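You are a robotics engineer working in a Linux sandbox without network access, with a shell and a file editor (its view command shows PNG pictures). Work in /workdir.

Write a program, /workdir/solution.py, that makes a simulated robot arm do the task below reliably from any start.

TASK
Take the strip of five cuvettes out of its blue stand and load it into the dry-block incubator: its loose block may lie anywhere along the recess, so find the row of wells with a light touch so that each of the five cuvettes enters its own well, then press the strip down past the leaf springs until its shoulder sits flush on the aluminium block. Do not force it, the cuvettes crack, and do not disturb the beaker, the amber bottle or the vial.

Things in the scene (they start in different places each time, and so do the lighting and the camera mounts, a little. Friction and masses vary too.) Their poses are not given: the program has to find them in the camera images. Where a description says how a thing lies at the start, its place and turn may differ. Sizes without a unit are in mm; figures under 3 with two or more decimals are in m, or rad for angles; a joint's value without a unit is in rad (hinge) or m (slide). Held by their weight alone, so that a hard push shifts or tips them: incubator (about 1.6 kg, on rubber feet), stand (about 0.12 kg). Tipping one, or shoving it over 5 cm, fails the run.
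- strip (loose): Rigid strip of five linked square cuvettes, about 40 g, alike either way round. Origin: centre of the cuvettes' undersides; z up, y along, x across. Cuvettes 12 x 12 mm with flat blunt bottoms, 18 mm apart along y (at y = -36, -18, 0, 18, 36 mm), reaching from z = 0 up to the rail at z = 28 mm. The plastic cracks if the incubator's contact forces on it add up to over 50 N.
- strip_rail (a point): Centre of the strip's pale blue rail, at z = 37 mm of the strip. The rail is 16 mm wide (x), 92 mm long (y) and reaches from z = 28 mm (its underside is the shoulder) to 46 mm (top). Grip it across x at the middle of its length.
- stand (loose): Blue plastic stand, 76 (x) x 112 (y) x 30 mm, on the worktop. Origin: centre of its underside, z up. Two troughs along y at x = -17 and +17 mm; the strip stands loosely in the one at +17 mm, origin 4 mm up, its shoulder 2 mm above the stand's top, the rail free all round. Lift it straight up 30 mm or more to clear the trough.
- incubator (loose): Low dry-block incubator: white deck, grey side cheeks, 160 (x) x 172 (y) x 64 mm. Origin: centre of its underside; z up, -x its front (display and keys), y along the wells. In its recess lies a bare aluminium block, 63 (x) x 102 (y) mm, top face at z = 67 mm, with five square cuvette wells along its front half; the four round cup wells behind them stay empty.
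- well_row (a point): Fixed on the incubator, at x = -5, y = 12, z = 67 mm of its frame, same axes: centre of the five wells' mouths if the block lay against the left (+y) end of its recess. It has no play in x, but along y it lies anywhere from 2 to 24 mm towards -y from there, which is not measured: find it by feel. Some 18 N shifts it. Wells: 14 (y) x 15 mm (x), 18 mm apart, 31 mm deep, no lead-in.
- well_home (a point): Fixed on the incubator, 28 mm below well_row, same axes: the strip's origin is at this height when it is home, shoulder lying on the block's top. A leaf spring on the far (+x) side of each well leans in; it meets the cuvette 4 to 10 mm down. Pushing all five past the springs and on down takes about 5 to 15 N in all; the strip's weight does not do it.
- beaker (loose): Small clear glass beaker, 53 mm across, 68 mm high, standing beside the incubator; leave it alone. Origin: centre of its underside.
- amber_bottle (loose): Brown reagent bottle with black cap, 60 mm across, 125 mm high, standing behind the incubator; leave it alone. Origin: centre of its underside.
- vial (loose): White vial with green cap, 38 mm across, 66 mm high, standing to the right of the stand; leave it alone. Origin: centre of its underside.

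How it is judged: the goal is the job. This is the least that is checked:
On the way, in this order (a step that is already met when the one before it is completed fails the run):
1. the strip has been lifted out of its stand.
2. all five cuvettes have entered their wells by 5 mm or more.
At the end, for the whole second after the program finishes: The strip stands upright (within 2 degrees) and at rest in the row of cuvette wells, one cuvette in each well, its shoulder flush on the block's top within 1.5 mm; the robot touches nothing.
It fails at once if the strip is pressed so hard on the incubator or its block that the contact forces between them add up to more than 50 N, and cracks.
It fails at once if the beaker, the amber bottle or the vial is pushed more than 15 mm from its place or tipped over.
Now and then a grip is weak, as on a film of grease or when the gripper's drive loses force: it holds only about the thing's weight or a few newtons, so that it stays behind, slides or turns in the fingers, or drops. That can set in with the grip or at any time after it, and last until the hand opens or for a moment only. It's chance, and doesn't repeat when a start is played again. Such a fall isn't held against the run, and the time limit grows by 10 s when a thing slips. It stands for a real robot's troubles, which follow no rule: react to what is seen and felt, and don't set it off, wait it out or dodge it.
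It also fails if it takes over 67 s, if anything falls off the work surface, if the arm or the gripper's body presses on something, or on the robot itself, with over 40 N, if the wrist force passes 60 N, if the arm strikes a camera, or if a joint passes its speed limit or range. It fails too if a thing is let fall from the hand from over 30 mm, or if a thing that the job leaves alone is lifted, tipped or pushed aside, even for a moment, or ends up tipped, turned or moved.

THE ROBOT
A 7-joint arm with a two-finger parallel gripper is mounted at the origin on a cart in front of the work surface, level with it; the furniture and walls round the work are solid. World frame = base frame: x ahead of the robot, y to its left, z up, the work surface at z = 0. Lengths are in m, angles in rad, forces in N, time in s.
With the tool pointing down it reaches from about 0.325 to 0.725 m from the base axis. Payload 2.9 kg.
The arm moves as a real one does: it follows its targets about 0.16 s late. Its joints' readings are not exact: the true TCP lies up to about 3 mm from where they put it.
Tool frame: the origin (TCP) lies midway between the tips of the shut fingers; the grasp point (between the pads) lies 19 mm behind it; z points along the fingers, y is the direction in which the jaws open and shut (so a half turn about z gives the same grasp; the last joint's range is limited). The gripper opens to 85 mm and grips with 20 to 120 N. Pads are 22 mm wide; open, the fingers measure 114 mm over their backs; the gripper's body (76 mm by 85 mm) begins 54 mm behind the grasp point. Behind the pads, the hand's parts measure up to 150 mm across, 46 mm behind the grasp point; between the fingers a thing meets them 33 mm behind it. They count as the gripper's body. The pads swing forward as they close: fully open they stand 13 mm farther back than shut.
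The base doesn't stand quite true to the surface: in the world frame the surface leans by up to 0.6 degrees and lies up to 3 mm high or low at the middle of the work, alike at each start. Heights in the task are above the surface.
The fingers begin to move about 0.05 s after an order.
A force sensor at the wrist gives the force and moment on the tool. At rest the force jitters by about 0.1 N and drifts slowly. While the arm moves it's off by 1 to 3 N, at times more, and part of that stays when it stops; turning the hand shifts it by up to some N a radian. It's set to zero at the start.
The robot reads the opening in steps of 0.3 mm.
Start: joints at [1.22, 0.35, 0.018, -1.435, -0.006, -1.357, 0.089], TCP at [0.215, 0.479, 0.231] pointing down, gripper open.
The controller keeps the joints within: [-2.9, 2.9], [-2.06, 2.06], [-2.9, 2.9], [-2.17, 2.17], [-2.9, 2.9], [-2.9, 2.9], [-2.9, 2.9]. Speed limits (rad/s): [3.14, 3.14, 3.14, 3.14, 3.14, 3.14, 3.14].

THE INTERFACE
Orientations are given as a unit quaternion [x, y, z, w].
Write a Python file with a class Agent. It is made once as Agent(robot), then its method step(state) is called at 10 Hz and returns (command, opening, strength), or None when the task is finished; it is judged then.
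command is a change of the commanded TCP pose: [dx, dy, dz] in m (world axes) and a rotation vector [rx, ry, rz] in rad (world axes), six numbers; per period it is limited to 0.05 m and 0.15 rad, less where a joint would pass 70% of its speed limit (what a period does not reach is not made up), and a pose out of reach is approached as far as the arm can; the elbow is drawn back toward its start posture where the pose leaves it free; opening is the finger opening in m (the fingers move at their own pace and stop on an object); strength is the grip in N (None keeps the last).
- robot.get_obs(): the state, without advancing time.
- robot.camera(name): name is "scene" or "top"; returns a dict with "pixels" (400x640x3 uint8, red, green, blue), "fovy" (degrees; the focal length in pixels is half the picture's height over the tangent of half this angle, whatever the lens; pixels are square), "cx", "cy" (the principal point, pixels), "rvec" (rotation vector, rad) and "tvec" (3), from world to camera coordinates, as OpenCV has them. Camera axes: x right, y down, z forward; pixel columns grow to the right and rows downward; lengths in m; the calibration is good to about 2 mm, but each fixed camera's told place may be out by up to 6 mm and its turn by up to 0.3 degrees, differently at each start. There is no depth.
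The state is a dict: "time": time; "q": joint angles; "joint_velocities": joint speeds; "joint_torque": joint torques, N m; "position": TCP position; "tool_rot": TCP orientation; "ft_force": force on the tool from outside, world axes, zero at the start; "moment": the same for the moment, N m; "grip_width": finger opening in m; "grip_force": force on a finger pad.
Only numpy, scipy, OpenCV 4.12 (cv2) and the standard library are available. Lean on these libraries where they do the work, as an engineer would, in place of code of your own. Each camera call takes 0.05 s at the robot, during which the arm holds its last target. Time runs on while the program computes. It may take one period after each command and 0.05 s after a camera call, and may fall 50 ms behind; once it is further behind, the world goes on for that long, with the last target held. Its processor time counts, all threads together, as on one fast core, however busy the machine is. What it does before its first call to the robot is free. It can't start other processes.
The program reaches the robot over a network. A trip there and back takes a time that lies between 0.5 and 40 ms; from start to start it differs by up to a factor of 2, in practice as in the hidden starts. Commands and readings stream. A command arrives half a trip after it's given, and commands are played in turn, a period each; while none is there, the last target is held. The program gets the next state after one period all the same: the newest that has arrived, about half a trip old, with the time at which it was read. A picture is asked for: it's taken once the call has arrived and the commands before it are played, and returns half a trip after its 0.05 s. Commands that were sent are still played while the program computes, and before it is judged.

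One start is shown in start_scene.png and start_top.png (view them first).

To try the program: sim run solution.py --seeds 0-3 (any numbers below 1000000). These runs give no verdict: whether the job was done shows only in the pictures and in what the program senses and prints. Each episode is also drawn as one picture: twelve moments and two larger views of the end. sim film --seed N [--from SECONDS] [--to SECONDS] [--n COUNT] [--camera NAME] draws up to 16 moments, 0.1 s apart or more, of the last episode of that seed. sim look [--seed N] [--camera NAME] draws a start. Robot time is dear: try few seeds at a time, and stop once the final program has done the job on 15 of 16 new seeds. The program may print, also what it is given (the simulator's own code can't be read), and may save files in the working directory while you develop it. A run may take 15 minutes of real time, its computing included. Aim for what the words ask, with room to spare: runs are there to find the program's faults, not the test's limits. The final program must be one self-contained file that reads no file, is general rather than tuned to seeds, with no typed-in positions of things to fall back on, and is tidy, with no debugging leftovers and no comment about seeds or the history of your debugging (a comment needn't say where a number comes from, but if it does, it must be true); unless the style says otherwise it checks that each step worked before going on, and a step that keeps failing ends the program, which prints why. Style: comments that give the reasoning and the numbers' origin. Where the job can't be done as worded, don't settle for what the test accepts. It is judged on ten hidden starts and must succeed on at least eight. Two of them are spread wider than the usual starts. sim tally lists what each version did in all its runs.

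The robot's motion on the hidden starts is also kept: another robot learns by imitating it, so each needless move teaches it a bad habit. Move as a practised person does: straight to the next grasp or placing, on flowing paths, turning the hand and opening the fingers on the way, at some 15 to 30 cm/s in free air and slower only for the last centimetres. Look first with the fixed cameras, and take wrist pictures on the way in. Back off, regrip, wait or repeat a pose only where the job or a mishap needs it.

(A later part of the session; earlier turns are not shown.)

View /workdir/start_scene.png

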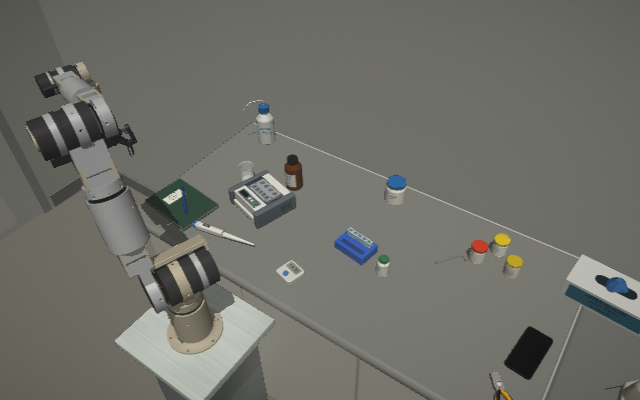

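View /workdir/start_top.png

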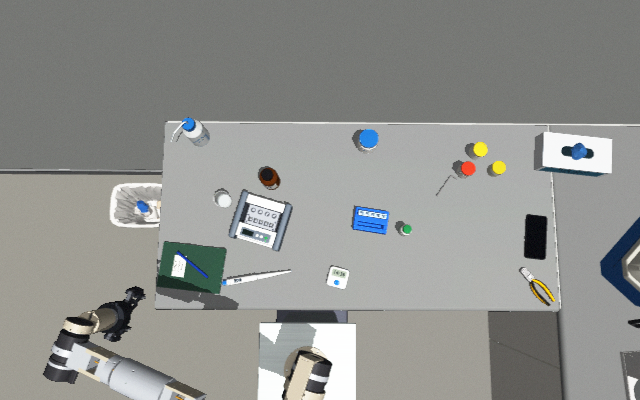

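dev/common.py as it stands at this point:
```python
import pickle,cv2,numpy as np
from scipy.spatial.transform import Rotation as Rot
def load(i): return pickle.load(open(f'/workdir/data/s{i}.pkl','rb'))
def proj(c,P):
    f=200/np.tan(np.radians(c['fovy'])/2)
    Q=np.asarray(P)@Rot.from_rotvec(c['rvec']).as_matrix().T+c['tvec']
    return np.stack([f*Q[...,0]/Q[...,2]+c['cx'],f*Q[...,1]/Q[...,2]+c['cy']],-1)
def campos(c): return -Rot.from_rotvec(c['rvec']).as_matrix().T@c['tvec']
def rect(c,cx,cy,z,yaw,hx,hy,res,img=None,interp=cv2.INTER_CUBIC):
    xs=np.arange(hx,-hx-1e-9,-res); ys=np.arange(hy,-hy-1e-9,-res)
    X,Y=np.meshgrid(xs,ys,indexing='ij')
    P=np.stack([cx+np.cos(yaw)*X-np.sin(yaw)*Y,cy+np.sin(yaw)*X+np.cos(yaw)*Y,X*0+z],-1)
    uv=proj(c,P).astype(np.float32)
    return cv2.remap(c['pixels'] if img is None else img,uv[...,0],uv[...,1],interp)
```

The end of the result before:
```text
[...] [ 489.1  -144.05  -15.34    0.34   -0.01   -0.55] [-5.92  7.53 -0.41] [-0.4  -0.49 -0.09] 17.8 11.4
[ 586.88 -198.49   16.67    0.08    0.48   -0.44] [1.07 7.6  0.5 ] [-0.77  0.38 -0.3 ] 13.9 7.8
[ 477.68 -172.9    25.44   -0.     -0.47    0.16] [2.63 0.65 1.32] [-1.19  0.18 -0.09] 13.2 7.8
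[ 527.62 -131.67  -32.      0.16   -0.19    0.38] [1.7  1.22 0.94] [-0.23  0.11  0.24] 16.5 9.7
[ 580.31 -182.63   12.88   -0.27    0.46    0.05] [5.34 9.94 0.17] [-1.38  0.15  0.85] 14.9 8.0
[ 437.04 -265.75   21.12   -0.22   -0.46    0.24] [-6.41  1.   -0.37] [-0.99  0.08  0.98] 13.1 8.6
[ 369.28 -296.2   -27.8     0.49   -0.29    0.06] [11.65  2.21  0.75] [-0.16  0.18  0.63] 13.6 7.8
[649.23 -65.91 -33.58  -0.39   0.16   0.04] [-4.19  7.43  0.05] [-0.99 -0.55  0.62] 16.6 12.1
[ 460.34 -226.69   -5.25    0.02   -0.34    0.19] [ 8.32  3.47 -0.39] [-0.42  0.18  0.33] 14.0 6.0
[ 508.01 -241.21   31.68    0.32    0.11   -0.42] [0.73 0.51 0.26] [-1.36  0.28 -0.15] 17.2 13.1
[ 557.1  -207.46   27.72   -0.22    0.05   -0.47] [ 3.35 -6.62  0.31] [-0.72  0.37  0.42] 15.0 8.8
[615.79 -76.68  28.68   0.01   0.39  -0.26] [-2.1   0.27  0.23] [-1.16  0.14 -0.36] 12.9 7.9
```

```bash
cd /workdir; cat > dev/base.py <<'E'
import cv2
import numpy as np
from scipy.optimize import least_squares
from scipy.spatial.transform import Rotation

MM = 1e-3
DT = 0.1
UP = np.array([0.0, 0.0, 1.0])

class Failure(Exception):
    pass

def turn(yaw):
    c, s = np.cos(yaw), np.sin(yaw)
    return np.array([[c, -s, 0], [s, c, 0], [0, 0, 1.0]])

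def flat(x0, x1, y0, y1, z):
    return MM * np.array([[x0, y0, z], [x1, y0, z], [x1, y1, z], [x0, y1, z]], float)

def patch(x, y, dx, dy, z):
    return flat(x - dx / 2, x + dx / 2, y - dy / 2, y + dy / 2, z)

def box(name, x0, x1, y0, y1, z0, z1):
    lo, hi = flat(x0, x1, y0, y1, z0), flat(x0, x1, y0, y1, z1)
    sides = [(f"{name} side {i}", np.array([lo[i - 1], lo[i], hi[i], hi[i - 1]])) for i in range(4)]
    return sides + [(name, hi)]

class Model:
    def __init__(self, faces):
        self.shades = list(dict.fromkeys(name for name, _ in faces))
        self.shade_of = [self.shades.index(name) for name, _ in faces]
        self.names = [name for name, _ in faces]
        self.corners = np.array([c for _, c in faces])

    def cover(self, quads, pixels):
        edge = np.roll(quads, -1, 1) - quads
        normal = edge[..., ::-1] * [1, -1] / (np.linalg.norm(edge, axis=-1, keepdims=True) + 1e-9)
        reach = (normal * quads).sum(-1, keepdims=True)
        facing = np.flatnonzero((quads[..., 0] * edge[..., 1] - quads[..., 1] * edge[..., 0]).sum(1) < 0)
        inside = np.float32(normal[facing]) @ pixels - np.float32(reach[facing])
        inside = np.clip(inside / 2 + 0.5, 0, 1)
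        inside *= inside * (3 - 2 * inside)
        share = np.clip(inside[:, :2] + inside[:, 2:] - 1, 0, 1).prod(1)
        out = np.zeros((len(self.shades) + 1, pixels.shape[1]))
        out[-1] = 1
        for face, s in zip(facing[::-1], share[::-1]):
            seen = s * out[-1]
            out[self.shade_of[face]] += seen
            out[-1] -= seen
        return out

    def template(self, values, half, step):
        rows, cols = (np.round(2 * np.array(half) / step) + 1).astype(int)
        pixels = np.float32(np.mgrid[:rows, :cols][::-1].reshape(2, -1))
        quads = (np.array(half) - self.corners[..., :2])[..., ::-1] / step
        tones = [values.get(n, 0) for n in self.shades + ["rest"]]
        return np.float32(tones @ self.cover(quads, pixels)).reshape(rows, cols)

INCUBATOR = Model(
    [("deck", flat(44.6, 74.8, -65, 65, 64)), ("cheek", flat(-80, 80, 65, 86, 64))]
    + box("block", -20.5, 42.5, -51, 51, 55, 67)
    + [("block well", patch(-5, 18 * k, 15, 14, 67)) for k in range(-2, 3)]
    + [("block cup", patch(27, 24 * k - 12, 13.6, 13.6, 67)) for k in range(-1, 3)]
    + [("deck", flat(-70, -22.9, -65, 65, 64)), ("panel", flat(-63.6, -35.5, -49.7, 49.7, 64)),
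       ("display", flat(-57.4, -40.8, 8.9, 45.2, 64))]
    + [("deck", patch(-49, y, 9, 9, 65)) for y in (-3, -18)]
    + [("cheek", flat(-80, 80, -86, -65, 64))])
SLIDES = np.array([n.startswith("block") for n in INCUBATOR.names])[:, None, None] * np.array([0, 1, 0])
RAIL = box("rail", -8, 8, -46, 46, 28, 46) + [("mouth", patch(0, 18 * k, 12, 12.7, 46)) for k in range(-2, 3)]
IN_STAND = MM * np.array([17, 0, 4])
STAND = Model(box("stand", -38, 38, -56, 56, 0, 30) + [("trough", patch(-17, 0, 14.6, 87, 30))]
              + [(n, c + IN_STAND) for n, c in box("cuvette", -6, 6, -42, 42, 26, 28)[:4] + RAIL])
GREY = np.float32([[1, 1, 1]]) / 3
BLUE = np.float32([[-1, 0, 1]])
BLUE_AND_GREEN = np.float32([[-1, 0, 1], [0, 0.6, 0]])

class View:
    def __init__(self, shot):
        self.rgb = np.float32(shot["pixels"])
        f = self.rgb.shape[0] / 2 / np.tan(np.radians(shot["fovy"]) / 2)
        lens = np.array([[f, 0, shot["cx"]], [0, f, shot["cy"]], [0, 0, 1]])
        self.matrix = lens @ np.c_[Rotation.from_rotvec(shot["rvec"]).as_matrix(), shot["tvec"]]

    def project(self, points):
        p = points @ self.matrix[:, :3].T + self.matrix[:, 3]
        return p[..., :2] / p[..., 2:]

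    def match(self, channel, template, step, centre, reach, yaws):
        image = cv2.transform(self.rgb, channel)
        n = int(reach / step)
        rows, cols = np.array(template.shape) + 2 * n
        best = (-1, None)
        for yaw in yaws:
            down, right = -step * turn(yaw).T[:2]
            corner = centre - down * (rows - 1) / 2 - right * (cols - 1) / 2
            plane = np.vstack([np.c_[right, down, corner], [0, 0, 1]])
            flat_image = cv2.warpPerspective(image, self.matrix @ plane, (int(cols), int(rows)),
                                             flags=cv2.INTER_LINEAR | cv2.WARP_INVERSE_MAP)
            _, score, _, (c, r) = cv2.minMaxLoc(cv2.matchTemplate(flat_image, template, cv2.TM_CCOEFF_NORMED))
            if score > best[0]:
                best = score, np.r_[(centre + down * (r - n) + right * (c - n))[:2], yaw]
        return best

    def mask(self, points, grow=0):
        mask = np.zeros(self.rgb.shape[:2], np.uint8)
        cv2.fillConvexPoly(mask, cv2.convexHull(np.int32(self.project(points).reshape(-1, 2).round())), 1)
        return cv2.dilate(mask, np.ones((2 * grow + 1,) * 2, np.uint8)) > 0

    def misfit(self, model, mask, channels):
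        rows, cols = np.nonzero(mask)
        pixels, seen = np.float32([cols, rows]), self.rgb[rows, cols] @ channels.T
        def residual(corners):
            cover = model.cover(self.project(corners), pixels)
            tones = np.linalg.solve(cover @ cover.T + 1e-3 * np.eye(len(cover)), cover @ seen)
            return (cover.T @ tones - seen).ravel()
        return residual

def placed(points, pose):
    return points @ turn(pose[2]).T + [pose[0], pose[1], 0]

def refine(residual, guess, units):
    def at(x):
        return guess + (x - 100) * units
    fit = least_squares(lambda x: residual(at(x)), np.full(len(guess), 100.0), diff_step=5e-4,
                        loss="soft_l1", f_scale=12, xtol=2e-4, ftol=1e-4, max_nfev=12)
    return at(fit.x)

INC_TONES = {"deck": 250, "cheek": 150, "block": 225, "block well": 150, "block cup": 150, "panel": 175, "display": 50, "rest": 70}
STAND_TONES = {"stand": 190, "trough": 170, "rail": 30, "mouth": 30}
T_INC = {s: INCUBATOR.template(INC_TONES, (0.068, 0.080), s) for s in (0.004, 0.002)}
T_STAND = {s: STAND.template(STAND_TONES, (0.048, 0.068), s) for s in (0.004, 0.002)}

def search(view, channel, templates, z):
    _, pose = view.match(channel, templates[0.004], 0.004, np.array([0.45, 0, z]), 0.48, np.radians(np.arange(-180, 180, 12)))
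    return view.match(channel, templates[0.002], 0.002, np.r_[pose[:2], z], 0.012, pose[2] + np.radians(np.arange(-8, 9, 2)))

def fit_incubator(view, pose, slide=None):
    misfit = view.misfit(INCUBATOR, view.mask(placed(flat(-63, 71, -70, 70, 64), pose)), GREY)
    def residual(p):
        return misfit(placed(INCUBATOR.corners + p[3] * SLIDES, p))
    if slide is None:
        slide = min(MM * np.arange(-13, 14, 2), key=lambda s: np.sum(residual(np.r_[pose, s]) ** 2))
    p = refine(residual, np.r_[pose[:3], slide], np.array([MM, MM, 0.015, MM]))
    return p

def fit_stand(view, pose):
    misfit = view.misfit(STAND, view.mask(placed(STAND.corners, pose), 2), BLUE_AND_GREEN)
    return refine(lambda p: misfit(placed(STAND.corners, p)), pose, np.array([MM, MM, 0.015]))

def survey(top, scene):
    s1, pose = search(top, GREY, T_INC, 0.064)
    it = fit_incubator(top, pose)
    s2, pose = scene.match(GREY, T_INC[0.002], 0.002, np.r_[it[:2], 0.064], 0.03, [it[2]])
    isc = fit_incubator(scene, pose, it[3])
    s3, pose = search(top, BLUE, T_STAND, 0.035)
    st = fit_stand(top, pose)
    ss = fit_stand(scene, st + np.r_[(isc - it)[:2], 0])
    return it, isc, st, ss, (s1, s2, s3)
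E
cat > dev/t1.py <<'E'
from common import load
from base import *
import time
np.set_printoptions(precision=2,suppress=True,linewidth=200)
for i in range(14):
    d=load(i);t=time.process_time()
    it,isc,st,ss,sc=survey(View(d['top']),View(d['scene']))
    u=np.array([1e3,1e3,57.3,1e3])
    print(it*u,(isc-it)*u,st*u[:3],(ss-st)*u[:3],np.array(sc),round(time.process_time()-t,2))
E
python3 dev/t1.py
```

```text
[498.05 120.89  15.45  -4.92] [ 8.44 -4.16 -0.05  0.77] [ 597.11 -108.53    1.98] [ 8.62 -4.71  0.14] [0.87 0.86 0.94] 0.15
[613.88 100.62 -16.62   6.82] [-2.59  1.46 -0.44 -0.1 ] [ 580.42 -225.74    1.55] [-2.86  1.38 -0.16] [0.85 0.79 0.93] 0.17
[590.36  37.85 -13.82   1.73] [-5.97  7.4  -0.24  0.14] [ 489.19 -144.1    -8.95] [-5.9   7.49 -0.05] [0.91 0.86 0.95] 0.16
[591.52   5.82   3.02  -9.5 ] [ 0.35  5.83 -0.04  0.29] [ 586.87 -198.28    9.48] [1.14 7.52 0.47] [0.75 0.82 0.94] 0.16
[585.45 185.39 -14.63   2.27] [-1.32  1.81  0.43  0.44] [ 477.71 -173.     14.58] [2.57 0.81 0.89] [0.87 0.84 0.96] 0.18
[624.6   59.87  -7.46  -9.79] [0.27 2.05 0.3  0.11] [ 527.69 -131.74  -18.28] [1.74 1.32 0.62] [0.71 0.82 0.95] 0.17
[579.04  88.51  -4.07  10.56] [ 5.53  9.76 -0.11  0.25] [ 580.18 -182.47    7.41] [5.42 9.88 0.27] [0.72 0.74 0.92] 0.17
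[565.02 129.85  -9.18  -4.  ] [-5.39 -1.29 -0.5  -0.34] [ 436.98 -265.92   12.09] [-6.38  1.22  0.01] [0.86 0.88 0.97] 0.16
[516.84 225.21  10.14   7.82] [ 8.68  1.09 -0.11 -0.  ] [ 369.45 -296.33  -15.97] [11.56  2.38  0.57] [0.76 0.76 0.95] 0.17
[601.8  231.92   9.48   4.7 ] [-4.06  9.1   0.1  -0.13] [649.05 -65.82 -19.22] [-4.06  7.3   0.01] [0.84 0.82 0.9 ] 0.17
[612.14  83.73 -12.04  -0.37] [ 9.52  4.32 -0.3   0.91] [ 460.41 -226.76   -3.04] [ 8.38  3.6  -0.05] [0.92 0.85 0.95] 0.18
[592.5  237.12 -16.04  -8.16] [-2.54 -2.39 -0.2  -0.21] [ 508.15 -241.13   18.06] [0.41 0.47 0.29] [0.82 0.84 0.94] 0.16
[609.05 237.07 -11.16  -2.71] [ 0.08 -8.18 -0.08 -0.34] [ 556.97 -207.44   15.74] [ 3.54 -6.5   0.46] [0.86 0.89 0.94] 0.16
[609.2  299.86  -8.32  -8.97] [-2.88 -0.94 -0.1  -0.4 ] [615.77 -76.57  16.37] [-1.98  0.29  0.29] [0.8  0.84 0.93] 0.17
```

```bash
cd /workdir; cat > dev/exp_tail.py <<'E'

import pickle, time
def wrap(a, period=2*np.pi): return (a + period/2) % period - period/2
def pointing_down(yaw):
    return Rotation.from_matrix(turn(yaw) @ np.array([[0,1,0],[1,0,0],[0,0,-1.]]))
class Agent:
    def __init__(s, robot):
        s.robot=robot; s.job=s.run(); s.opening=.085; s.log=[]; s.pics={}; s.tag=''
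    def step(s, st):
        s.st=st; s.pos=np.array(st['position']); s.F=np.array(st['ft_force'])
        if not s.log: s.cmd=s.pos.copy(); s.rot=Rotation.from_quat(st['tool_rot'])
        s.log.append((s.tag,st,s.cmd.copy()))
        r=next(s.job,None)
        if r is None:
            nm='data/e%d.pkl'%time.time_ns(); print(nm); pickle.dump((s.log,s.pics,s.info),open(nm,'wb'))
        return r
    def go(s,p,yaw=None):
        rot=s.rot if yaw is None else pointing_down(yaw)
        c=np.r_[p-s.cmd,(rot*s.rot.inv()).as_rotvec()]; s.cmd=np.array(p); s.rot=rot
        return c,s.opening,70
    def line(s,p,T,yaw=None):
        a=s.cmd.copy(); y0=np.arctan2(*s.rot.as_matrix()[1::-1,1]); n=int(round(T/DT))
        for k in range(1,n+1):
            u=(1-np.cos(np.pi*k/n))/2
            yield s.go(a+(p-a)*u,None if yaw is None else y0+(yaw-y0)*u)
    def wait(s,n):
        for _ in range(n): yield s.go(s.cmd)
    def snap(s,nm):
        s.pics[nm]=({c:s.robot.camera(c) for c in ('scene','top')},s.st)
    def run(s):
        s.snap('start'); p=s.pics['start'][0]
        it,isc,st,ss,_=s.info=survey(View(p['top']),View(p['scene']))
        S=(st+ss)/2; S[2]=st[2]; I=(it+isc)/2; I[2]=it[2]
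        g=placed(IN_STAND,S)+UP*.036
        s.opening=.045
        yield from s.line(g*[1,1,0]+UP*.17,3,S[2])
        s.tag='down'
        yield from s.line(g,1.2); yield from s.wait(4)
        s.snap('pre'); s.tag='close'; s.opening=0
        yield from s.wait(9); s.snap('grasp'); s.tag='lift'
        yield from s.line(g+UP*.08,.8)
        w=placed(np.array([-.005,I[3],.067]),I)+UP*.036
        s.tag='carry'
        yield from s.line(w+UP*.012,1.6,I[2]); yield from s.wait(5); s.snap('hover')
        ex,ey=turn(I[2]).T[:2]
        yield from s.line(w+UP*.012+ex*.012,.4);yield from s.wait(4)
        s.tag='touch';F0=s.F.copy()
        while s.F[2]-F0[2]<4 and s.cmd[2]>w[2]-.008: yield s.go(s.cmd-UP*.0005)
        yield from s.wait(6); s.snap('touch')
        s.tag='slide'
        for k in range(40):
            yield s.go(s.cmd-ex*.0005+UP*np.clip((s.F[2]-F0[2]-5)*.00002,-.0003,.0003))
            if abs((s.F-F0)@ex)>12: break
        s.snap('end')
E
cat dev/base.py dev/exp_tail.py > dev/exp.py; sim run dev/exp.py --seeds 0-1 | tee /tmp/o; awk '/^seed/{s=$2; sub(":","",s)} /data\/e/{print "mv",$1,"data/x" s ".pkl"}' /tmp/o | sh
cat > dev/log.py <<'E'
import pickle,sys,numpy as np
np.set_printoptions(precision=2,suppress=True,linewidth=200,floatmode='fixed')
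log=pickle.load(open(sys.argv[1],'rb'))[0]
for t,s,c in log:
    if len(sys.argv)>2 and not float(sys.argv[2])<=s['time']<=float(sys.argv[3]): continue
    print(f"{s['time']:.2f} {t:6s}",s['position']*1e3,(c-s['position'])*1e3,s['ft_force'],s['moment'],f"{s['grip_width']*1e3:.1f} {s['grip_force']:.0f} q7 {s['q'][6]:.2f}")
E
python3 dev/log.py data/x0.pkl
```

```text
seed 0: ran (19.36 s, 0.11 s of it while the program computed)
  peaks (forces smoothed over 0.04 s; joint_speed as a share of its limit): {'wrist_N': 20.76, 'joint_speed': 0.42}
  printed:
    data/e1799221537947959224.pkl
seed 1: ran (19.01 s, 0.1 s of it while the program computed)
  peaks (forces smoothed over 0.04 s; joint_speed as a share of its limit): {'wrist_N': 18.82, 'joint_speed': 0.36}
  printed:
    data/e1799221537510635320.pkl
seed 0 drawn, picture: /workdir/pics/film_16_0.png
seed 1 drawn, picture: /workdir/pics/film_16_1.png
2 run
0.00        [214.50 479.21 228.46] [0.00 0.00 0.00] [0.00 0.00 0.00] [-0.00 -0.00 -0.01] 85.5 0 q7 0.09
0.34        [214.61 479.25 228.54] [ 0.94 -1.96 -0.23] [-0.12 -0.04  0.13] [-0.02  0.01  0.00] 82.0 0 q7 0.09
0.44        [215.36 479.96 229.14] [ 3.31 -8.43 -1.31] [-0.19  0.11  0.25] [ 0.01 -0.00 -0.00] 68.6 0 q7 0.09
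0.54        [216.49 477.10 229.97] [  7.35 -15.11  -2.93] [-0.38  0.31 -0.63] [ 0.01  0.00 -0.00] 54.1 0 q7 0.08
0.64        [218.07 470.28 229.88] [ 12.92 -21.50  -3.95] [-1.24  1.56  0.26] [0.06 0.08 0.00] 45.1 0 q7 0.06
0.74        [226.62 457.70 229.51] [ 13.43 -25.64  -4.96] [-0.60 -0.18 -0.10] [ 0.01 -0.02 -0.01] 45.1 0 q7 0.03
0.84        [235.11 443.13 228.64] [ 15.82 -31.12  -5.76] [-0.45  0.04  0.03] [0.01 0.04 0.01] 45.1 0 q7 -0.01
0.94        [245.08 425.43 227.37] [ 18.42 -36.61  -6.42] [-0.68 -0.30 -0.57] [ 0.01  0.02 -0.00] 45.1 0 q7 -0.05
1.04        [256.75 404.56 225.78] [ 20.86 -41.78  -6.99] [-0.20  0.94  0.34] [0.02 0.04 0.00] 45.1 0 q7 -0.11
1.14        [270.13 380.69 223.97] [ 23.00 -46.54  -7.56] [-0.15  0.91  0.01] [0.02 0.04 0.01] 45.1 0 q7 -0.18
1.24        [284.97 354.05 221.87] [ 24.90 -50.79  -8.02] [-0.97  0.98 -0.16] [ 0.01  0.03 -0.00] 45.1 0 q7 -0.26
1.34        [301.15 324.91 219.55] [ 26.51 -54.46  -8.43] [-0.81  0.76 -1.17] [ 0.01  0.02 -0.00] 45.1 0 q7 -0.35
1.44        [318.46 293.67 217.02] [ 27.84 -57.62  -8.75] [-0.12 -0.61 -0.20] [ 0.02  0.01 -0.01] 45.1 0 q7 -0.45
1.54        [336.66 260.59 214.26] [ 28.92 -60.12  -8.95] [-0.68  1.10 -0.16] [0.00 0.01 0.01] 45.1 0 q7 -0.56
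1.64        [355.56 226.19 211.43] [ 29.75 -62.10  -9.14] [0.46 0.50 1.03] [ 0.02 -0.00 -0.00] 45.1 0 q7 -0.68
1.74        [374.95 190.63 210.37] [ 30.29 -63.32 -11.14] [0.57 0.66 1.02] [ 0.01 -0.03  0.01] 45.1 0 q7 -0.81
1.84        [391.66 153.02 205.48] [ 33.52 -62.49  -9.30] [-0.13  0.04 -0.72] [-0.02  0.02 -0.00] 45.1 0 q7 -0.93
1.94        [410.16 116.53 202.20] [ 34.74 -62.38  -9.04] [ 0.93  0.06 -0.39] [ 0.00  0.00 -0.01] 45.1 0 q7 -1.07
2.04        [429.74  80.67 199.36] [ 34.44 -62.10  -9.16] [ 0.64  0.35 -0.39] [-0.01 -0.00 -0.01] 45.1 0 q7 -1.19
2.14        [449.71  45.23 196.57] [ 33.11 -61.05  -9.22] [-1.04  0.85  0.02] [ 0.00 -0.01 -0.01] 45.1 0 q7 -1.31
2.24        [469.45  10.23 193.92] [ 31.16 -58.86  -9.30] [ 0.24 -0.07  0.07] [ 0.03 -0.01 -0.00] 45.1 0 q7 -1.43
2.34        [487.30 -25.92 191.64] [ 30.06 -53.61  -9.59] [ 0.27  0.72 -0.22] [-0.01 -0.00  0.00] 45.1 0 q7 -1.53
2.44        [504.14 -60.28 189.14] [ 28.74 -47.88  -9.46] [-0.10  0.87 -1.01] [-0.00 -0.01  0.01] 45.1 0 q7 -1.61
2.54        [519.60 -92.68 186.82] [ 27.39 -41.52  -9.31] [-1.67 -0.88  0.04] [-0.04  0.01  0.01] 45.1 0 q7 -1.69
2.64        [ 534.36 -119.92  184.55] [ 25.19 -37.46  -8.96] [-0.02 -0.20 -0.30] [-0.02 -0.01  0.02] 45.1 0 q7 -1.75
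2.74        [ 547.68 -144.41  182.30] [ 22.75 -33.03  -8.39] [ 0.17  0.71 -1.17] [-0.01 -0.01 -0.01] 45.1 0 q7 -1.81
2.84        [ 559.56 -165.90  180.24] [ 19.93 -28.27  -7.72] [-0.21 -0.25 -0.12] [-0.02  0.00 -0.01] 45.1 0 q7 -1.85
2.94        [ 569.60 -185.28  178.69] [ 17.05 -22.09  -7.26] [ 0.55  0.31 -0.19] [-0.02 -0.01  0.00] 45.1 0 q7 -1.88
3.04        [ 578.08 -201.18  177.30] [ 13.73 -15.72  -6.66] [-0.15 -0.07  0.48] [-0.03 -0.01 -0.01] 45.1 0 q7 -1.90
3.14        [ 584.76 -213.57  176.26] [10.17 -9.09 -6.10] [-0.14 -0.47 -0.14] [-0.03  0.01  0.01] 45.1 0 q7 -1.92
3.24        [ 589.47 -221.57  175.40] [ 6.51 -3.02 -5.40] [-0.01 -0.61  0.17] [-0.06  0.00 -0.00] 45.1 0 q7 -1.93
3.34 down   [ 593.06 -224.56  174.26] [ 2.93 -0.03 -6.47] [-0.18 -0.32 -0.17] [-0.00 -0.02 -0.00] 45.1 0 q7 -1.93
3.44 down   [ 594.64 -225.10  172.21] [  1.34   0.51 -10.91] [-0.43 -0.01  0.23] [-0.01  0.01  0.00] 45.1 0 q7 -1.93
3.54 down   [ 596.24 -224.91  169.48] [ -0.26   0.32 -18.52] [-0.48  0.36  0.23] [0.02 0.04 0.01] 45.1 0 q7 -1.93
3.64 down   [ 598.21 -225.26  161.86] [ -2.23   0.67 -24.36] [-0.42 -0.16 -0.51] [-0.02 -0.02 -0.01] 45.1 0 q7 -1.93
3.74 down   [ 597.73 -224.91  149.53] [ -1.74   0.32 -27.71] [-0.51 -0.07  0.00] [0.00 0.02 0.01] 45.1 0 q7 -1.93
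3.84 down   [ 597.37 -224.83  135.07] [ -1.39   0.24 -30.07] [-0.02  0.25  0.29] [-0.00  0.03 -0.01] 45.1 0 q7 -1.93
3.94 down   [ 597.34 -224.81  119.37] [ -1.36   0.22 -31.19] [-0.66  0.56 -0.64] [-0.00 -0.01  0.00] 45.1 0 q7 -1.92
4.04 down   [ 597.31 -224.80  103.01] [ -1.33   0.21 -30.51] [-0.35  0.12  0.35] [ 0.00  0.01 -0.01] 45.1 0 q7 -1.92
4.14 down   [ 597.23 -224.81   86.98] [ -1.24   0.22 -27.94] [-0.25 -0.70 -0.49] [0.01 0.01 0.00] 45.1 0 q7 -1.92
4.24 down   [ 597.09 -224.75   72.35] [ -1.10   0.16 -23.64] [-0.03 -0.33  0.17] [-0.01 -0.00 -0.01] 45.1 0 q7 -1.92
4.34 down   [ 596.84 -224.73   60.12] [ -0.86   0.14 -17.90] [-0.71 -0.11 -0.91] [ 0.00  0.02 -0.01] 45.1 0 q7 -1.92
4.44 down   [ 596.58 -224.75   51.19] [ -0.60   0.16 -11.19] [-0.17  0.04 -0.51] [-0.00  0.00 -0.01] 45.1 0 q7 -1.92
4.54 down   [ 596.54 -224.77   46.20] [-0.56  0.18 -6.20] [-0.13  0.34 -0.34] [-0.01  0.01  0.00] 45.1 0 q7 -1.92
4.64 down   [ 596.56 -224.88   44.18] [-0.58  0.29 -4.18] [-0.23  0.06 -0.15] [-0.01  0.00  0.01] 45.1 0 q7 -1.91
4.74 down   [ 596.57 -224.88   43.33] [-0.59  0.29 -3.33] [-0.39  0.02  0.04] [-0.01  0.00 -0.00] 45.1 0 q7 -1.91
4.84 down   [ 596.41 -224.86   42.62] [-0.43  0.27 -2.62] [-0.38  0.15 -0.00] [-0.02  0.02  0.01] 45.1 0 q7 -1.91
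5.08 close  [ 596.10 -224.78   41.68] [-0.12  0.19 -1.68] [-0.37  0.09 -0.17] [-0.00  0.02 -0.00] 41.6 0 q7 -1.91
5.18 close  [ 596.01 -224.72   41.33] [-0.03  0.13 -1.33] [-0.45 -0.07 -0.22] [-0.01  0.01 -0.01] 26.7 0 q7 -1.91
5.28 close  [ 596.03 -224.74   41.37] [-0.05  0.15 -1.37] [-0.00 -0.08  0.85] [-0.01 -0.01 -0.01] 13.7 70 q7 -1.90
5.38 close  [ 596.16 -224.80   41.28] [-0.18  0.21 -1.28] [-0.40  0.63  5.05] [ 0.08 -0.00  0.01] 13.7 69 q7 -1.90
5.48 close  [ 596.10 -224.82   41.24] [-0.12  0.23 -1.24] [-0.39  0.64  5.94] [ 0.09  0.01 -0.01] 13.7 69 q7 -1.90
5.58 close  [ 596.12 -224.80   41.23] [-0.13  0.21 -1.23] [-0.39  0.58  5.96] [ 0.10 -0.00  0.00] 13.7 69 q7 -1.90
5.68 close  [ 596.12 -224.81   41.25] [-0.13  0.22 -1.25] [-0.35  0.58  6.04] [ 0.11  0.00 -0.02] 13.7 69 q7 -1.90
5.78 close  [ 596.10 -224.83   41.24] [-0.11  0.24 -1.24] [-0.42  0.56  5.93] [0.11 0.00 0.00] 13.7 69 q7 -1.90
5.88 close  [ 596.11 -224.79   41.25] [-0.13  0.20 -1.25] [-0.42  0.57  5.96] [ 0.10  0.00 -0.01] 13.7 69 q7 -1.89
6.12 lift   [ 596.11 -224.78   41.26] [-0.13  0.19  1.78] [-0.33  0.36  4.31] [ 0.05 -0.01 -0.01] 13.7 69 q7 -1.89
6.22 lift   [ 596.13 -224.72   41.68] [-0.14  0.13 10.03] [-0.29 -0.35 -1.32] [-0.01 -0.00 -0.01] 13.7 69 q7 -1.89
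6.33 lift   [ 594.67 -224.14   46.45] [ 1.32 -0.45 18.24] [-0.50 -0.07 -0.31] [-0.00 -0.08 -0.01] 13.7 69 q7 -1.89
6.42 lift   [ 593.60 -223.81   56.40] [ 2.38 -0.78 23.60] [-1.16  0.14 -1.42] [0.02 0.03 0.00] 13.7 69 q7 -1.89
6.53 lift   [ 594.97 -224.43   71.38] [ 1.01 -0.16 23.92] [-0.71 -0.67 -0.68] [ 0.00 -0.01  0.01] 13.7 69 q7 -1.89
6.62 lift   [ 595.92 -224.68   87.00] [ 0.06  0.09 21.29] [-0.60  0.13 -0.14] [ 0.01  0.01 -0.01] 13.7 69 q7 -1.88
6.72 lift   [ 596.39 -224.86  101.24] [-0.41  0.27 15.72] [0.15 0.04 0.17] [ 0.01 -0.00  0.00] 13.7 69 q7 -1.88
6.83 lift   [ 596.58 -224.90  112.23] [-0.60  0.31  7.77] [ 0.15 -0.03  0.08] [-0.00  0.01  0.00] 13.7 69 q7 -1.88
6.92 carry  [ 596.48 -224.85  118.66] [-0.36  3.46  1.29] [-0.64  0.21  0.38] [-0.02  0.02 -0.00] 13.7 69 q7 -1.88
7.03 carry  [ 596.32 -223.53  121.27] [ 0.19 11.65 -1.46] [-0.52 -0.22 -0.80] [-0.01  0.03 -0.00] 13.7 69 q7 -1.87
7.12 carry  [ 597.77 -219.59  124.17] [-0.63 23.13 -4.60] [-0.38 -0.62  0.86] [-0.07 -0.01 -0.01] 13.7 69 q7 -1.86
7.22 carry  [ 597.82 -207.04  124.11] [ 0.18 31.35 -4.84] [-0.23 -0.32 -0.57] [-0.06  0.01 -0.00] 13.7 69 q7 -1.83
7.33 carry  [ 599.13 -189.04  123.78] [-0.09 38.64 -4.90] [ 0.24 -0.27 -0.43] [-0.04  0.01  0.01] 13.7 69 q7 -1.79
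7.42 carry  [ 600.53 -166.90  123.61] [-0.31 45.36 -5.16] [-0.89  0.22 -0.23] [-0.02  0.01 -0.00] 13.7 69 q7 -1.73
7.53 carry  [ 601.87 -141.06  123.37] [-0.35 50.84 -5.38] [-0.07  0.16 -0.46] [-0.03  0.01  0.01] 13.7 69 q7 -1.67
7.62 carry  [ 603.36 -111.57  122.98] [-0.50 53.91 -5.48] [-0.67  0.01 -1.25] [-0.02  0.01  0.00] 13.7 69 q7 -1.59
7.72 carry  [604.85 -80.13 122.56] [-0.65 55.03 -5.55] [-0.88  0.67 -1.07] [-0.02 -0.00 -0.00] 13.7 69 q7 -1.51
7.83 carry  [606.29 -47.80 122.14] [-0.80 54.02 -5.60] [ 0.05  0.84 -0.82] [-0.00  0.01 -0.01] 13.7 69 q7 -1.43
7.92 carry  [607.54 -15.87 121.68] [-0.86 50.96 -5.57] [-0.40  1.36  0.42] [-0.01 -0.00 -0.01] 13.7 69 q7 -1.34
8.03 carry  [607.69  15.03 121.71] [ 0.04 45.35 -5.98] [-0.12  0.41 -1.28] [ 0.02  0.01 -0.00] 13.7 69 q7 -1.26
8.12 carry  [606.59  44.81 122.23] [ 1.99 36.33 -6.81] [-1.05  0.31 -0.13] [0.02 0.03 0.00] 13.7 69 q7 -1.19
8.22 carry  [607.46  69.06 123.09] [ 1.75 27.50 -7.90] [-0.27  0.66  0.28] [ 0.03 -0.00 -0.01] 13.7 69 q7 -1.13
8.32 carry  [607.63  88.29 122.94] [ 1.97 17.77 -7.90] [-0.08 -0.46  0.20] [0.04 0.00 0.01] 13.7 69 q7 -1.08
8.43 carry  [607.87 101.81 122.75] [ 1.86  7.47 -7.75] [-0.37  0.44 -0.03] [0.04 0.03 0.01] 13.7 69 q7 -1.05
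8.53 carry  [608.60 108.58 121.81] [ 1.14  0.70 -6.81] [-0.19  0.96 -0.55] [ 0.03  0.02 -0.01] 13.7 69 q7 -1.03
8.62 carry  [609.18 109.70 120.27] [ 0.56 -0.43 -5.27] [-0.10 -0.19 -0.68] [0.01 0.01 0.00] 13.7 69 q7 -1.02
8.72 carry  [609.57 109.62 119.15] [ 0.16 -0.35 -4.15] [ 0.05  0.12 -0.29] [ 0.00  0.01 -0.01] 13.7 69 q7 -1.02
8.82 carry  [609.73 109.45 118.48] [ 0.01 -0.18 -3.48] [-0.16  0.21 -0.61] [-0.01 -0.00 -0.01] 13.7 69 q7 -1.02
8.93 carry  [609.90 109.12 118.16] [-0.17  0.15 -3.16] [-0.23  0.12 -0.23] [-0.01  0.02  0.00] 13.7 69 q7 -1.02
9.17 carry  [610.28 107.80 117.81] [ 1.14  0.97 -2.81] [-0.35 -0.03 -0.49] [0.01 0.03 0.02] 13.7 69 q7 -1.02
9.27 carry  [611.50 107.42 117.85] [ 3.98  0.14 -2.85] [-0.08  0.08 -0.08] [ 0.00  0.02 -0.00] 13.7 69 q7 -1.02
9.37 carry  [614.04 107.23 117.84] [ 5.51 -0.89 -2.84] [-0.04  0.30 -0.44] [ 0.01  0.01 -0.01] 13.7 69 q7 -1.02
9.47 carry  [617.39 106.46 117.77] [ 3.84 -0.61 -2.77] [-0.04 -0.14 -0.37] [-0.01  0.01  0.01] 13.7 69 q7 -1.02
9.57 carry  [620.00 105.24 117.70] [ 1.24  0.60 -2.70] [ 0.07  0.02 -0.38] [ 0.01 -0.00 -0.02] 13.7 69 q7 -1.02
9.67 carry  [621.38 103.39 117.72] [-0.14  2.46 -2.72] [-0.08 -0.98 -0.11] [-0.06 -0.01  0.00] 13.7 69 q7 -1.02
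9.77 carry  [621.64 104.35 117.79] [-0.41  1.49 -2.79] [-0.33  0.18 -0.28] [ 0.01 -0.00  0.00] 13.7 69 q7 -1.02
9.87 carry  [621.69 104.94 117.79] [-0.46  0.91 -2.79] [-0.18 -0.14 -0.34] [-0.01  0.01  0.01] 13.7 69 q7 -1.02
9.97 touch  [621.76 105.05 117.80] [-0.52  0.79 -3.30] [-0.32 -0.22 -0.34] [-0.02  0.01  0.02] 13.7 69 q7 -1.02
10.07 touch  [621.76 105.53 117.78] [-0.52  0.31 -3.78] [-0.20  0.02 -0.26] [-0.00  0.01 -0.00] 13.7 69 q7 -1.02
10.17 touch  [621.80 105.80 117.79] [-0.56  0.05 -4.29] [-0.26  0.13 -0.19] [0.01 0.01 0.00] 13.7 69 q7 -1.02
10.27 touch  [621.85 105.90 117.73] [-0.62 -0.06 -4.73] [-0.24 -0.01 -0.15] [-0.02  0.01  0.01] 13.7 69 q7 -1.02
10.37 touch  [622.28 105.84 117.21] [-1.04  0.00 -4.71] [-0.10 -0.17 -0.25] [-0.01  0.01  0.00] 13.7 69 q7 -1.02
10.47 touch  [622.89 105.92 116.99] [-1.65 -0.08 -4.99] [ 0.05  0.28 -0.25] [ 0.01  0.00 -0.01] 13.7 69 q7 -1.02
10.57 touch  [623.04 105.89 116.54] [-1.81 -0.05 -5.04] [-0.19 -0.03 -0.15] [-0.01  0.01 -0.01] 13.7 69 q7 -1.02
10.67 touch  [622.46 105.76 115.43] [-1.22  0.08 -4.43] [ 0.13 -0.04 -0.03] [0.00 0.01 0.01] 13.7 69 q7 -1.02
10.77 touch  [622.14 105.71 114.61] [-0.91  0.13 -4.11] [-0.30  0.08 -0.05] [-0.00  0.01  0.01] 13.7 69 q7 -1.02
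10.87 touch  [621.93 105.65 113.92] [-0.70  0.19 -3.92] [-0.26  0.09 -0.11] [-0.00  0.01 -0.01] 13.7 69 q7 -1.02
10.97 touch  [621.83 105.61 113.34] [-0.59  0.24 -3.84] [-0.10  0.27 -0.27] [-0.01  0.00  0.00] 13.7 69 q7 -1.02
11.07 touch  [621.77 105.63 112.77] [-0.54  0.21 -3.77] [-0.04  0.21 -0.41] [ 0.01  0.00 -0.01] 13.7 69 q7 -1.02
11.17 touch  [621.72 105.61 112.21] [-0.49  0.23 -3.71] [-0.44  0.16 -0.45] [ 0.00 -0.01  0.01] 13.7 69 q7 -1.02
11.27 touch  [621.71 105.61 111.69] [-0.47  0.23 -3.69] [-0.36  0.10 -0.39] [ 0.00  0.02 -0.01] 13.7 69 q7 -1.02
11.37 touch  [621.68 105.61 111.18] [-0.45  0.23 -3.68] [-0.48  0.04 -0.44] [-0.00  0.01  0.00] 13.7 69 q7 -1.02
11.47 touch  [621.66 105.60 110.66] [-0.42  0.24 -3.66] [-0.38  0.08 -0.69] [-0.02  0.01  0.01] 13.7 69 q7 -1.02
11.57 touch  [621.67 105.57 110.16] [-0.43  0.27 -3.66] [-0.29  0.24 -0.45] [-0.01  0.01 -0.00] 13.7 69 q7 -1.02
11.67 touch  [621.68 105.62 109.68] [-0.44  0.22 -3.68] [-0.32  0.02 -0.30] [-0.01  0.01  0.00] 13.7 69 q7 -1.02
11.77 touch  [621.69 105.63 109.17] [-0.45  0.21 -3.67] [-0.19  0.00 -0.39] [0.01 0.01 0.02] 13.7 69 q7 -1.02
11.87 touch  [621.67 105.60 108.66] [-0.44  0.24 -3.66] [-0.28  0.04 -0.41] [-0.01  0.01 -0.00] 13.7 69 q7 -1.02
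11.97 touch  [621.67 105.59 108.16] [-0.43  0.25 -3.66] [ 0.05  0.20 -0.53] [-0.00  0.01  0.00] 13.7 69 q7 -1.02
12.07 touch  [621.66 105.61 107.65] [-0.43  0.24 -3.65] [ 0.14 -0.01 -0.53] [-0.01  0.01 -0.01] 13.7 69 q7 -1.02
12.17 touch  [621.67 105.57 107.15] [-0.44  0.27 -3.65] [-0.01  0.09 -0.57] [0.01 0.01 0.01] 13.7 69 q7 -1.02
12.27 touch  [621.67 105.57 106.67] [-0.44  0.27 -3.67] [-0.19  0.13 -0.48] [-0.00 -0.01 -0.00] 13.7 69 q7 -1.02
12.37 touch  [621.69 105.63 106.16] [-0.45  0.21 -3.66] [-0.08  0.33 -0.39] [0.02 0.01 0.00] 13.7 69 q7 -1.02
12.47 touch  [621.65 105.59 105.62] [-0.42  0.25 -3.62] [-0.21  0.45 -0.31] [-0.00  0.00 -0.01] 13.7 69 q7 -1.02
12.57 touch  [621.67 105.61 105.16] [-0.44  0.23 -3.66] [-0.03  0.48 -0.40] [ 0.02 -0.00  0.00] 13.7 69 q7 -1.02
12.67 touch  [621.67 105.61 104.66] [-0.44  0.23 -3.66] [-0.20  0.16 -0.39] [0.01 0.01 0.00] 13.7 69 q7 -1.02
12.77 touch  [621.68 105.60 104.17] [-0.45  0.24 -3.67] [-0.04  0.28 -0.27] [ 0.01 -0.01 -0.00] 13.7 69 q7 -1.02
12.87 touch  [621.68 105.61 103.64] [-0.44  0.23 -3.64] [-0.01  0.23 -0.27] [-0.01  0.01 -0.00] 13.7 69 q7 -1.02
12.97 touch  [621.67 105.58 103.14] [-0.43  0.27 -3.64] [ 0.11  0.04 -0.08] [0.01 0.00 0.00] 13.7 69 q7 -1.02
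13.07 touch  [621.76 105.55 103.01] [-0.52  0.29 -4.01] [-0.28  0.22  2.03] [ 0.01  0.11 -0.00] 13.7 69 q7 -1.02
13.17 touch  [621.92 105.60 103.00] [-0.69  0.25 -4.50] [-1.04  0.29  4.72] [ 0.02  0.21 -0.02] 13.7 69 q7 -1.02
13.27 touch  [622.05 105.53 102.93] [-0.81  0.31 -4.43] [-1.56  0.22  6.84] [0.02 0.32 0.00] 13.7 69 q7 -1.01
13.37 touch  [622.15 105.52 102.97] [-0.92  0.32 -4.47] [-1.77  0.17  7.61] [ 0.03  0.35 -0.00] 13.7 70 q7 -1.01
13.47 touch  [622.14 105.52 102.94] [-0.90  0.32 -4.44] [-1.89  0.23  7.94] [0.03 0.37 0.00] 13.7 70 q7 -1.01
13.57 touch  [622.15 105.53 102.92] [-0.92  0.31 -4.42] [-2.11  0.17  8.26] [0.03 0.38 0.00] 13.7 70 q7 -1.01
13.67 touch  [622.17 105.52 102.96] [-0.93  0.32 -4.46] [-2.00  0.18  8.46] [ 0.03  0.40 -0.00] 13.7 70 q7 -1.01
13.77 touch  [622.16 105.52 102.92] [-0.92  0.32 -4.42] [-2.17  0.19  8.75] [ 0.05  0.42 -0.00] 13.7 70 q7 -1.01
14.01 slide  [622.16 105.52 102.89] [-1.40  0.47 -4.31] [-2.14  0.24  9.26] [ 0.04  0.41 -0.02] 13.7 70 q7 -1.01
14.11 slide  [622.14 105.51 102.88] [-1.86  0.61 -4.20] [-2.09  0.28 11.22] [0.04 0.40 0.01] 13.7 70 q7 -1.01
14.21 slide  [622.13 105.53 102.85] [-2.33  0.74 -4.04] [-2.02  0.20 13.95] [ 0.04  0.38 -0.01] 13.7 70 q7 -1.01
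14.31 slide  [622.10 105.50 102.80] [-2.79  0.91 -3.81] [-2.03  0.22 16.79] [ 0.04  0.37 -0.01] 13.7 71 q7 -1.01
14.41 slide  [622.08 105.52 102.74] [-3.24  1.03 -3.51] [-1.97  0.23 19.64] [ 0.04  0.35 -0.01] 13.7 71 q7 -1.01
14.51 slide  [622.03 105.52 102.73] [-3.67  1.18 -3.20] [-1.55  0.42 20.59] [ 0.08  0.24 -0.02] 13.7 71 q7 -1.01
14.61 slide  [621.93 105.56 102.74] [-4.05  1.28 -2.91] [-0.60  0.32 19.07] [ 0.08  0.03 -0.03] 13.7 71 q7 -1.01
14.71 slide  [621.88 105.60 102.77] [-4.48  1.38 -2.65] [-0.20  0.35 18.03] [ 0.08 -0.02 -0.04] 13.7 71 q7 -1.01
14.81 slide  [621.84 105.57 102.75] [-4.91  1.56 -2.37] [-0.06  0.44 17.33] [ 0.07 -0.02 -0.03] 13.7 71 q7 -1.01
14.91 slide  [621.80 105.58 102.83] [-5.35  1.69 -2.18] [ 0.82  0.40 15.79] [ 0.05 -0.27 -0.01] 13.7 71 q7 -1.01
15.01 slide  [621.65 105.58 102.77] [-5.69  1.83 -1.90] [ 2.08  0.68 14.41] [ 0.12 -0.52 -0.02] 13.7 70 q7 -1.01
15.11 slide  [621.45 105.57 102.83] [-5.96  1.98 -1.77] [ 2.72  0.86 13.41] [ 0.12 -0.62 -0.01] 13.7 70 q7 -1.01
15.21 slide  [620.79 105.62 102.82] [-5.78  2.08 -1.59] [ 2.54  0.50 13.03] [ 0.10 -0.63  0.01] 13.7 70 q7 -1.01
15.31 slide  [620.13 105.67 102.83] [-5.60  2.17 -1.43] [ 2.50  0.43 12.46] [ 0.10 -0.63  0.01] 13.7 70 q7 -1.01
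15.41 slide  [619.76 105.69 102.87] [-5.71  2.30 -1.32] [ 2.41  0.55 12.24] [ 0.14 -0.57  0.00] 13.7 70 q7 -1.01
15.51 slide  [619.18 105.72 102.85] [-5.61  2.41 -1.14] [ 2.31  0.46 11.63] [ 0.10 -0.58  0.00] 13.7 70 q7 -1.01
15.61 slide  [618.62 105.75 102.87] [-5.53  2.52 -1.02] [ 2.42  0.35 11.23] [ 0.09 -0.58 -0.00] 13.7 70 q7 -1.01
15.71 slide  [618.07 105.76 102.87] [-5.46  2.66 -0.89] [ 2.64  0.60 11.06] [ 0.09 -0.59  0.02] 13.7 70 q7 -1.01
15.81 slide  [617.55 105.80 102.88] [-5.42  2.76 -0.77] [ 2.37  0.48 10.54] [ 0.09 -0.57  0.00] 13.7 70 q7 -1.01
15.91 slide  [616.99 105.85 102.85] [-5.33  2.85 -0.63] [ 2.23  0.79 10.13] [ 0.09 -0.54  0.01] 13.7 70 q7 -1.01
16.01 slide  [616.44 105.82 102.86] [-5.27  3.03 -0.53] [ 2.11  0.50 10.11] [ 0.05 -0.53  0.01] 13.7 70 q7 -1.01
16.11 slide  [615.91 105.95 102.88] [-5.21  3.04 -0.44] [2.11 0.17 9.72] [ 0.00 -0.55 -0.00] 13.7 70 q7 -1.01
16.21 slide  [615.36 106.05 102.88] [-5.15  3.08 -0.33] [ 2.01 -0.11  9.35] [-0.02 -0.53 -0.00] 13.7 70 q7 -1.01
16.31 slide  [614.78 106.22 102.86] [-5.05  3.05 -0.22] [ 1.85 -0.34  9.34] [-0.05 -0.51  0.00] 13.7 70 q7 -1.01
16.41 slide  [614.27 106.31 102.89] [-5.01  3.11 -0.16] [ 1.60 -0.37  9.15] [-0.07 -0.52 -0.01] 13.7 70 q7 -1.01
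16.51 slide  [613.72 106.48 102.90] [-4.94  3.08 -0.08] [ 1.83 -0.20  8.83] [-0.09 -0.48 -0.00] 13.7 70 q7 -1.01
16.61 slide  [613.16 106.68 102.92] [-4.86  3.03 -0.02] [ 1.80 -0.33  8.49] [-0.09 -0.47 -0.01] 13.7 70 q7 -1.01
16.71 slide  [612.60 106.84 102.89] [-4.78  3.01  0.09] [ 1.58 -0.21  8.42] [-0.10 -0.43 -0.02] 13.7 70 q7 -1.01
16.81 slide  [612.11 106.98 102.90] [-4.77  3.01  0.16] [1.54 0.05 7.97] [-0.02 -0.46  0.01] 13.7 70 q7 -1.01
16.91 slide  [611.57 107.13 102.89] [-4.71  3.00  0.24] [ 1.82 -0.25  7.83] [-0.04 -0.44  0.01] 13.7 70 q7 -1.00
17.01 slide  [611.05 107.25 102.89] [-4.67  3.03  0.29] [ 1.67 -0.50  7.72] [-0.07 -0.42  0.00] 13.7 70 q7 -1.00
17.11 slide  [610.47 107.38 102.87] [-4.57  3.04  0.38] [ 1.52 -0.21  7.93] [-0.05 -0.42  0.01] 13.7 70 q7 -1.00
17.21 slide  [609.93 107.64 102.90] [-4.50  2.92  0.41] [ 1.45 -0.33  7.25] [-0.07 -0.40  0.01] 13.7 69 q7 -1.00
17.31 slide  [609.31 107.94 102.79] [-4.36  2.77  0.58] [ 1.22 -0.41  6.27] [-0.11 -0.37  0.01] 13.7 69 q7 -1.01
17.41 slide  [606.59 108.99 100.60] [-2.13  1.85  2.80] [ 0.12 -0.28 -1.44] [-0.10 -0.21 -0.07] 13.7 69 q7 -1.00
17.51 slide  [606.30 108.92 101.91] [-2.31  2.07  1.36] [ 1.87 -0.91 -1.15] [-0.15 -0.46 -0.07] 13.7 69 q7 -1.00
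17.61 slide  [605.06 109.62 103.41] [-1.55  1.51 -0.25] [-0.37  0.21 -0.74] [-0.02  0.01  0.02] 13.7 69 q7 -1.00
17.71 slide  [603.93 110.99 104.36] [-0.90  0.28 -1.31] [-0.62  0.20 -0.55] [ 0.00  0.01 -0.00] 13.7 69 q7 -1.00
17.81 slide  [603.34 111.24 105.07] [-0.79  0.18 -2.12] [-0.32  0.28 -0.43] [0.01 0.01 0.01] 13.7 69 q7 -1.00
17.91 slide  [602.68 111.20 105.39] [-0.61  0.36 -2.55] [-0.22  0.41 -0.59] [0.01 0.00 0.01] 13.7 69 q7 -1.00
```

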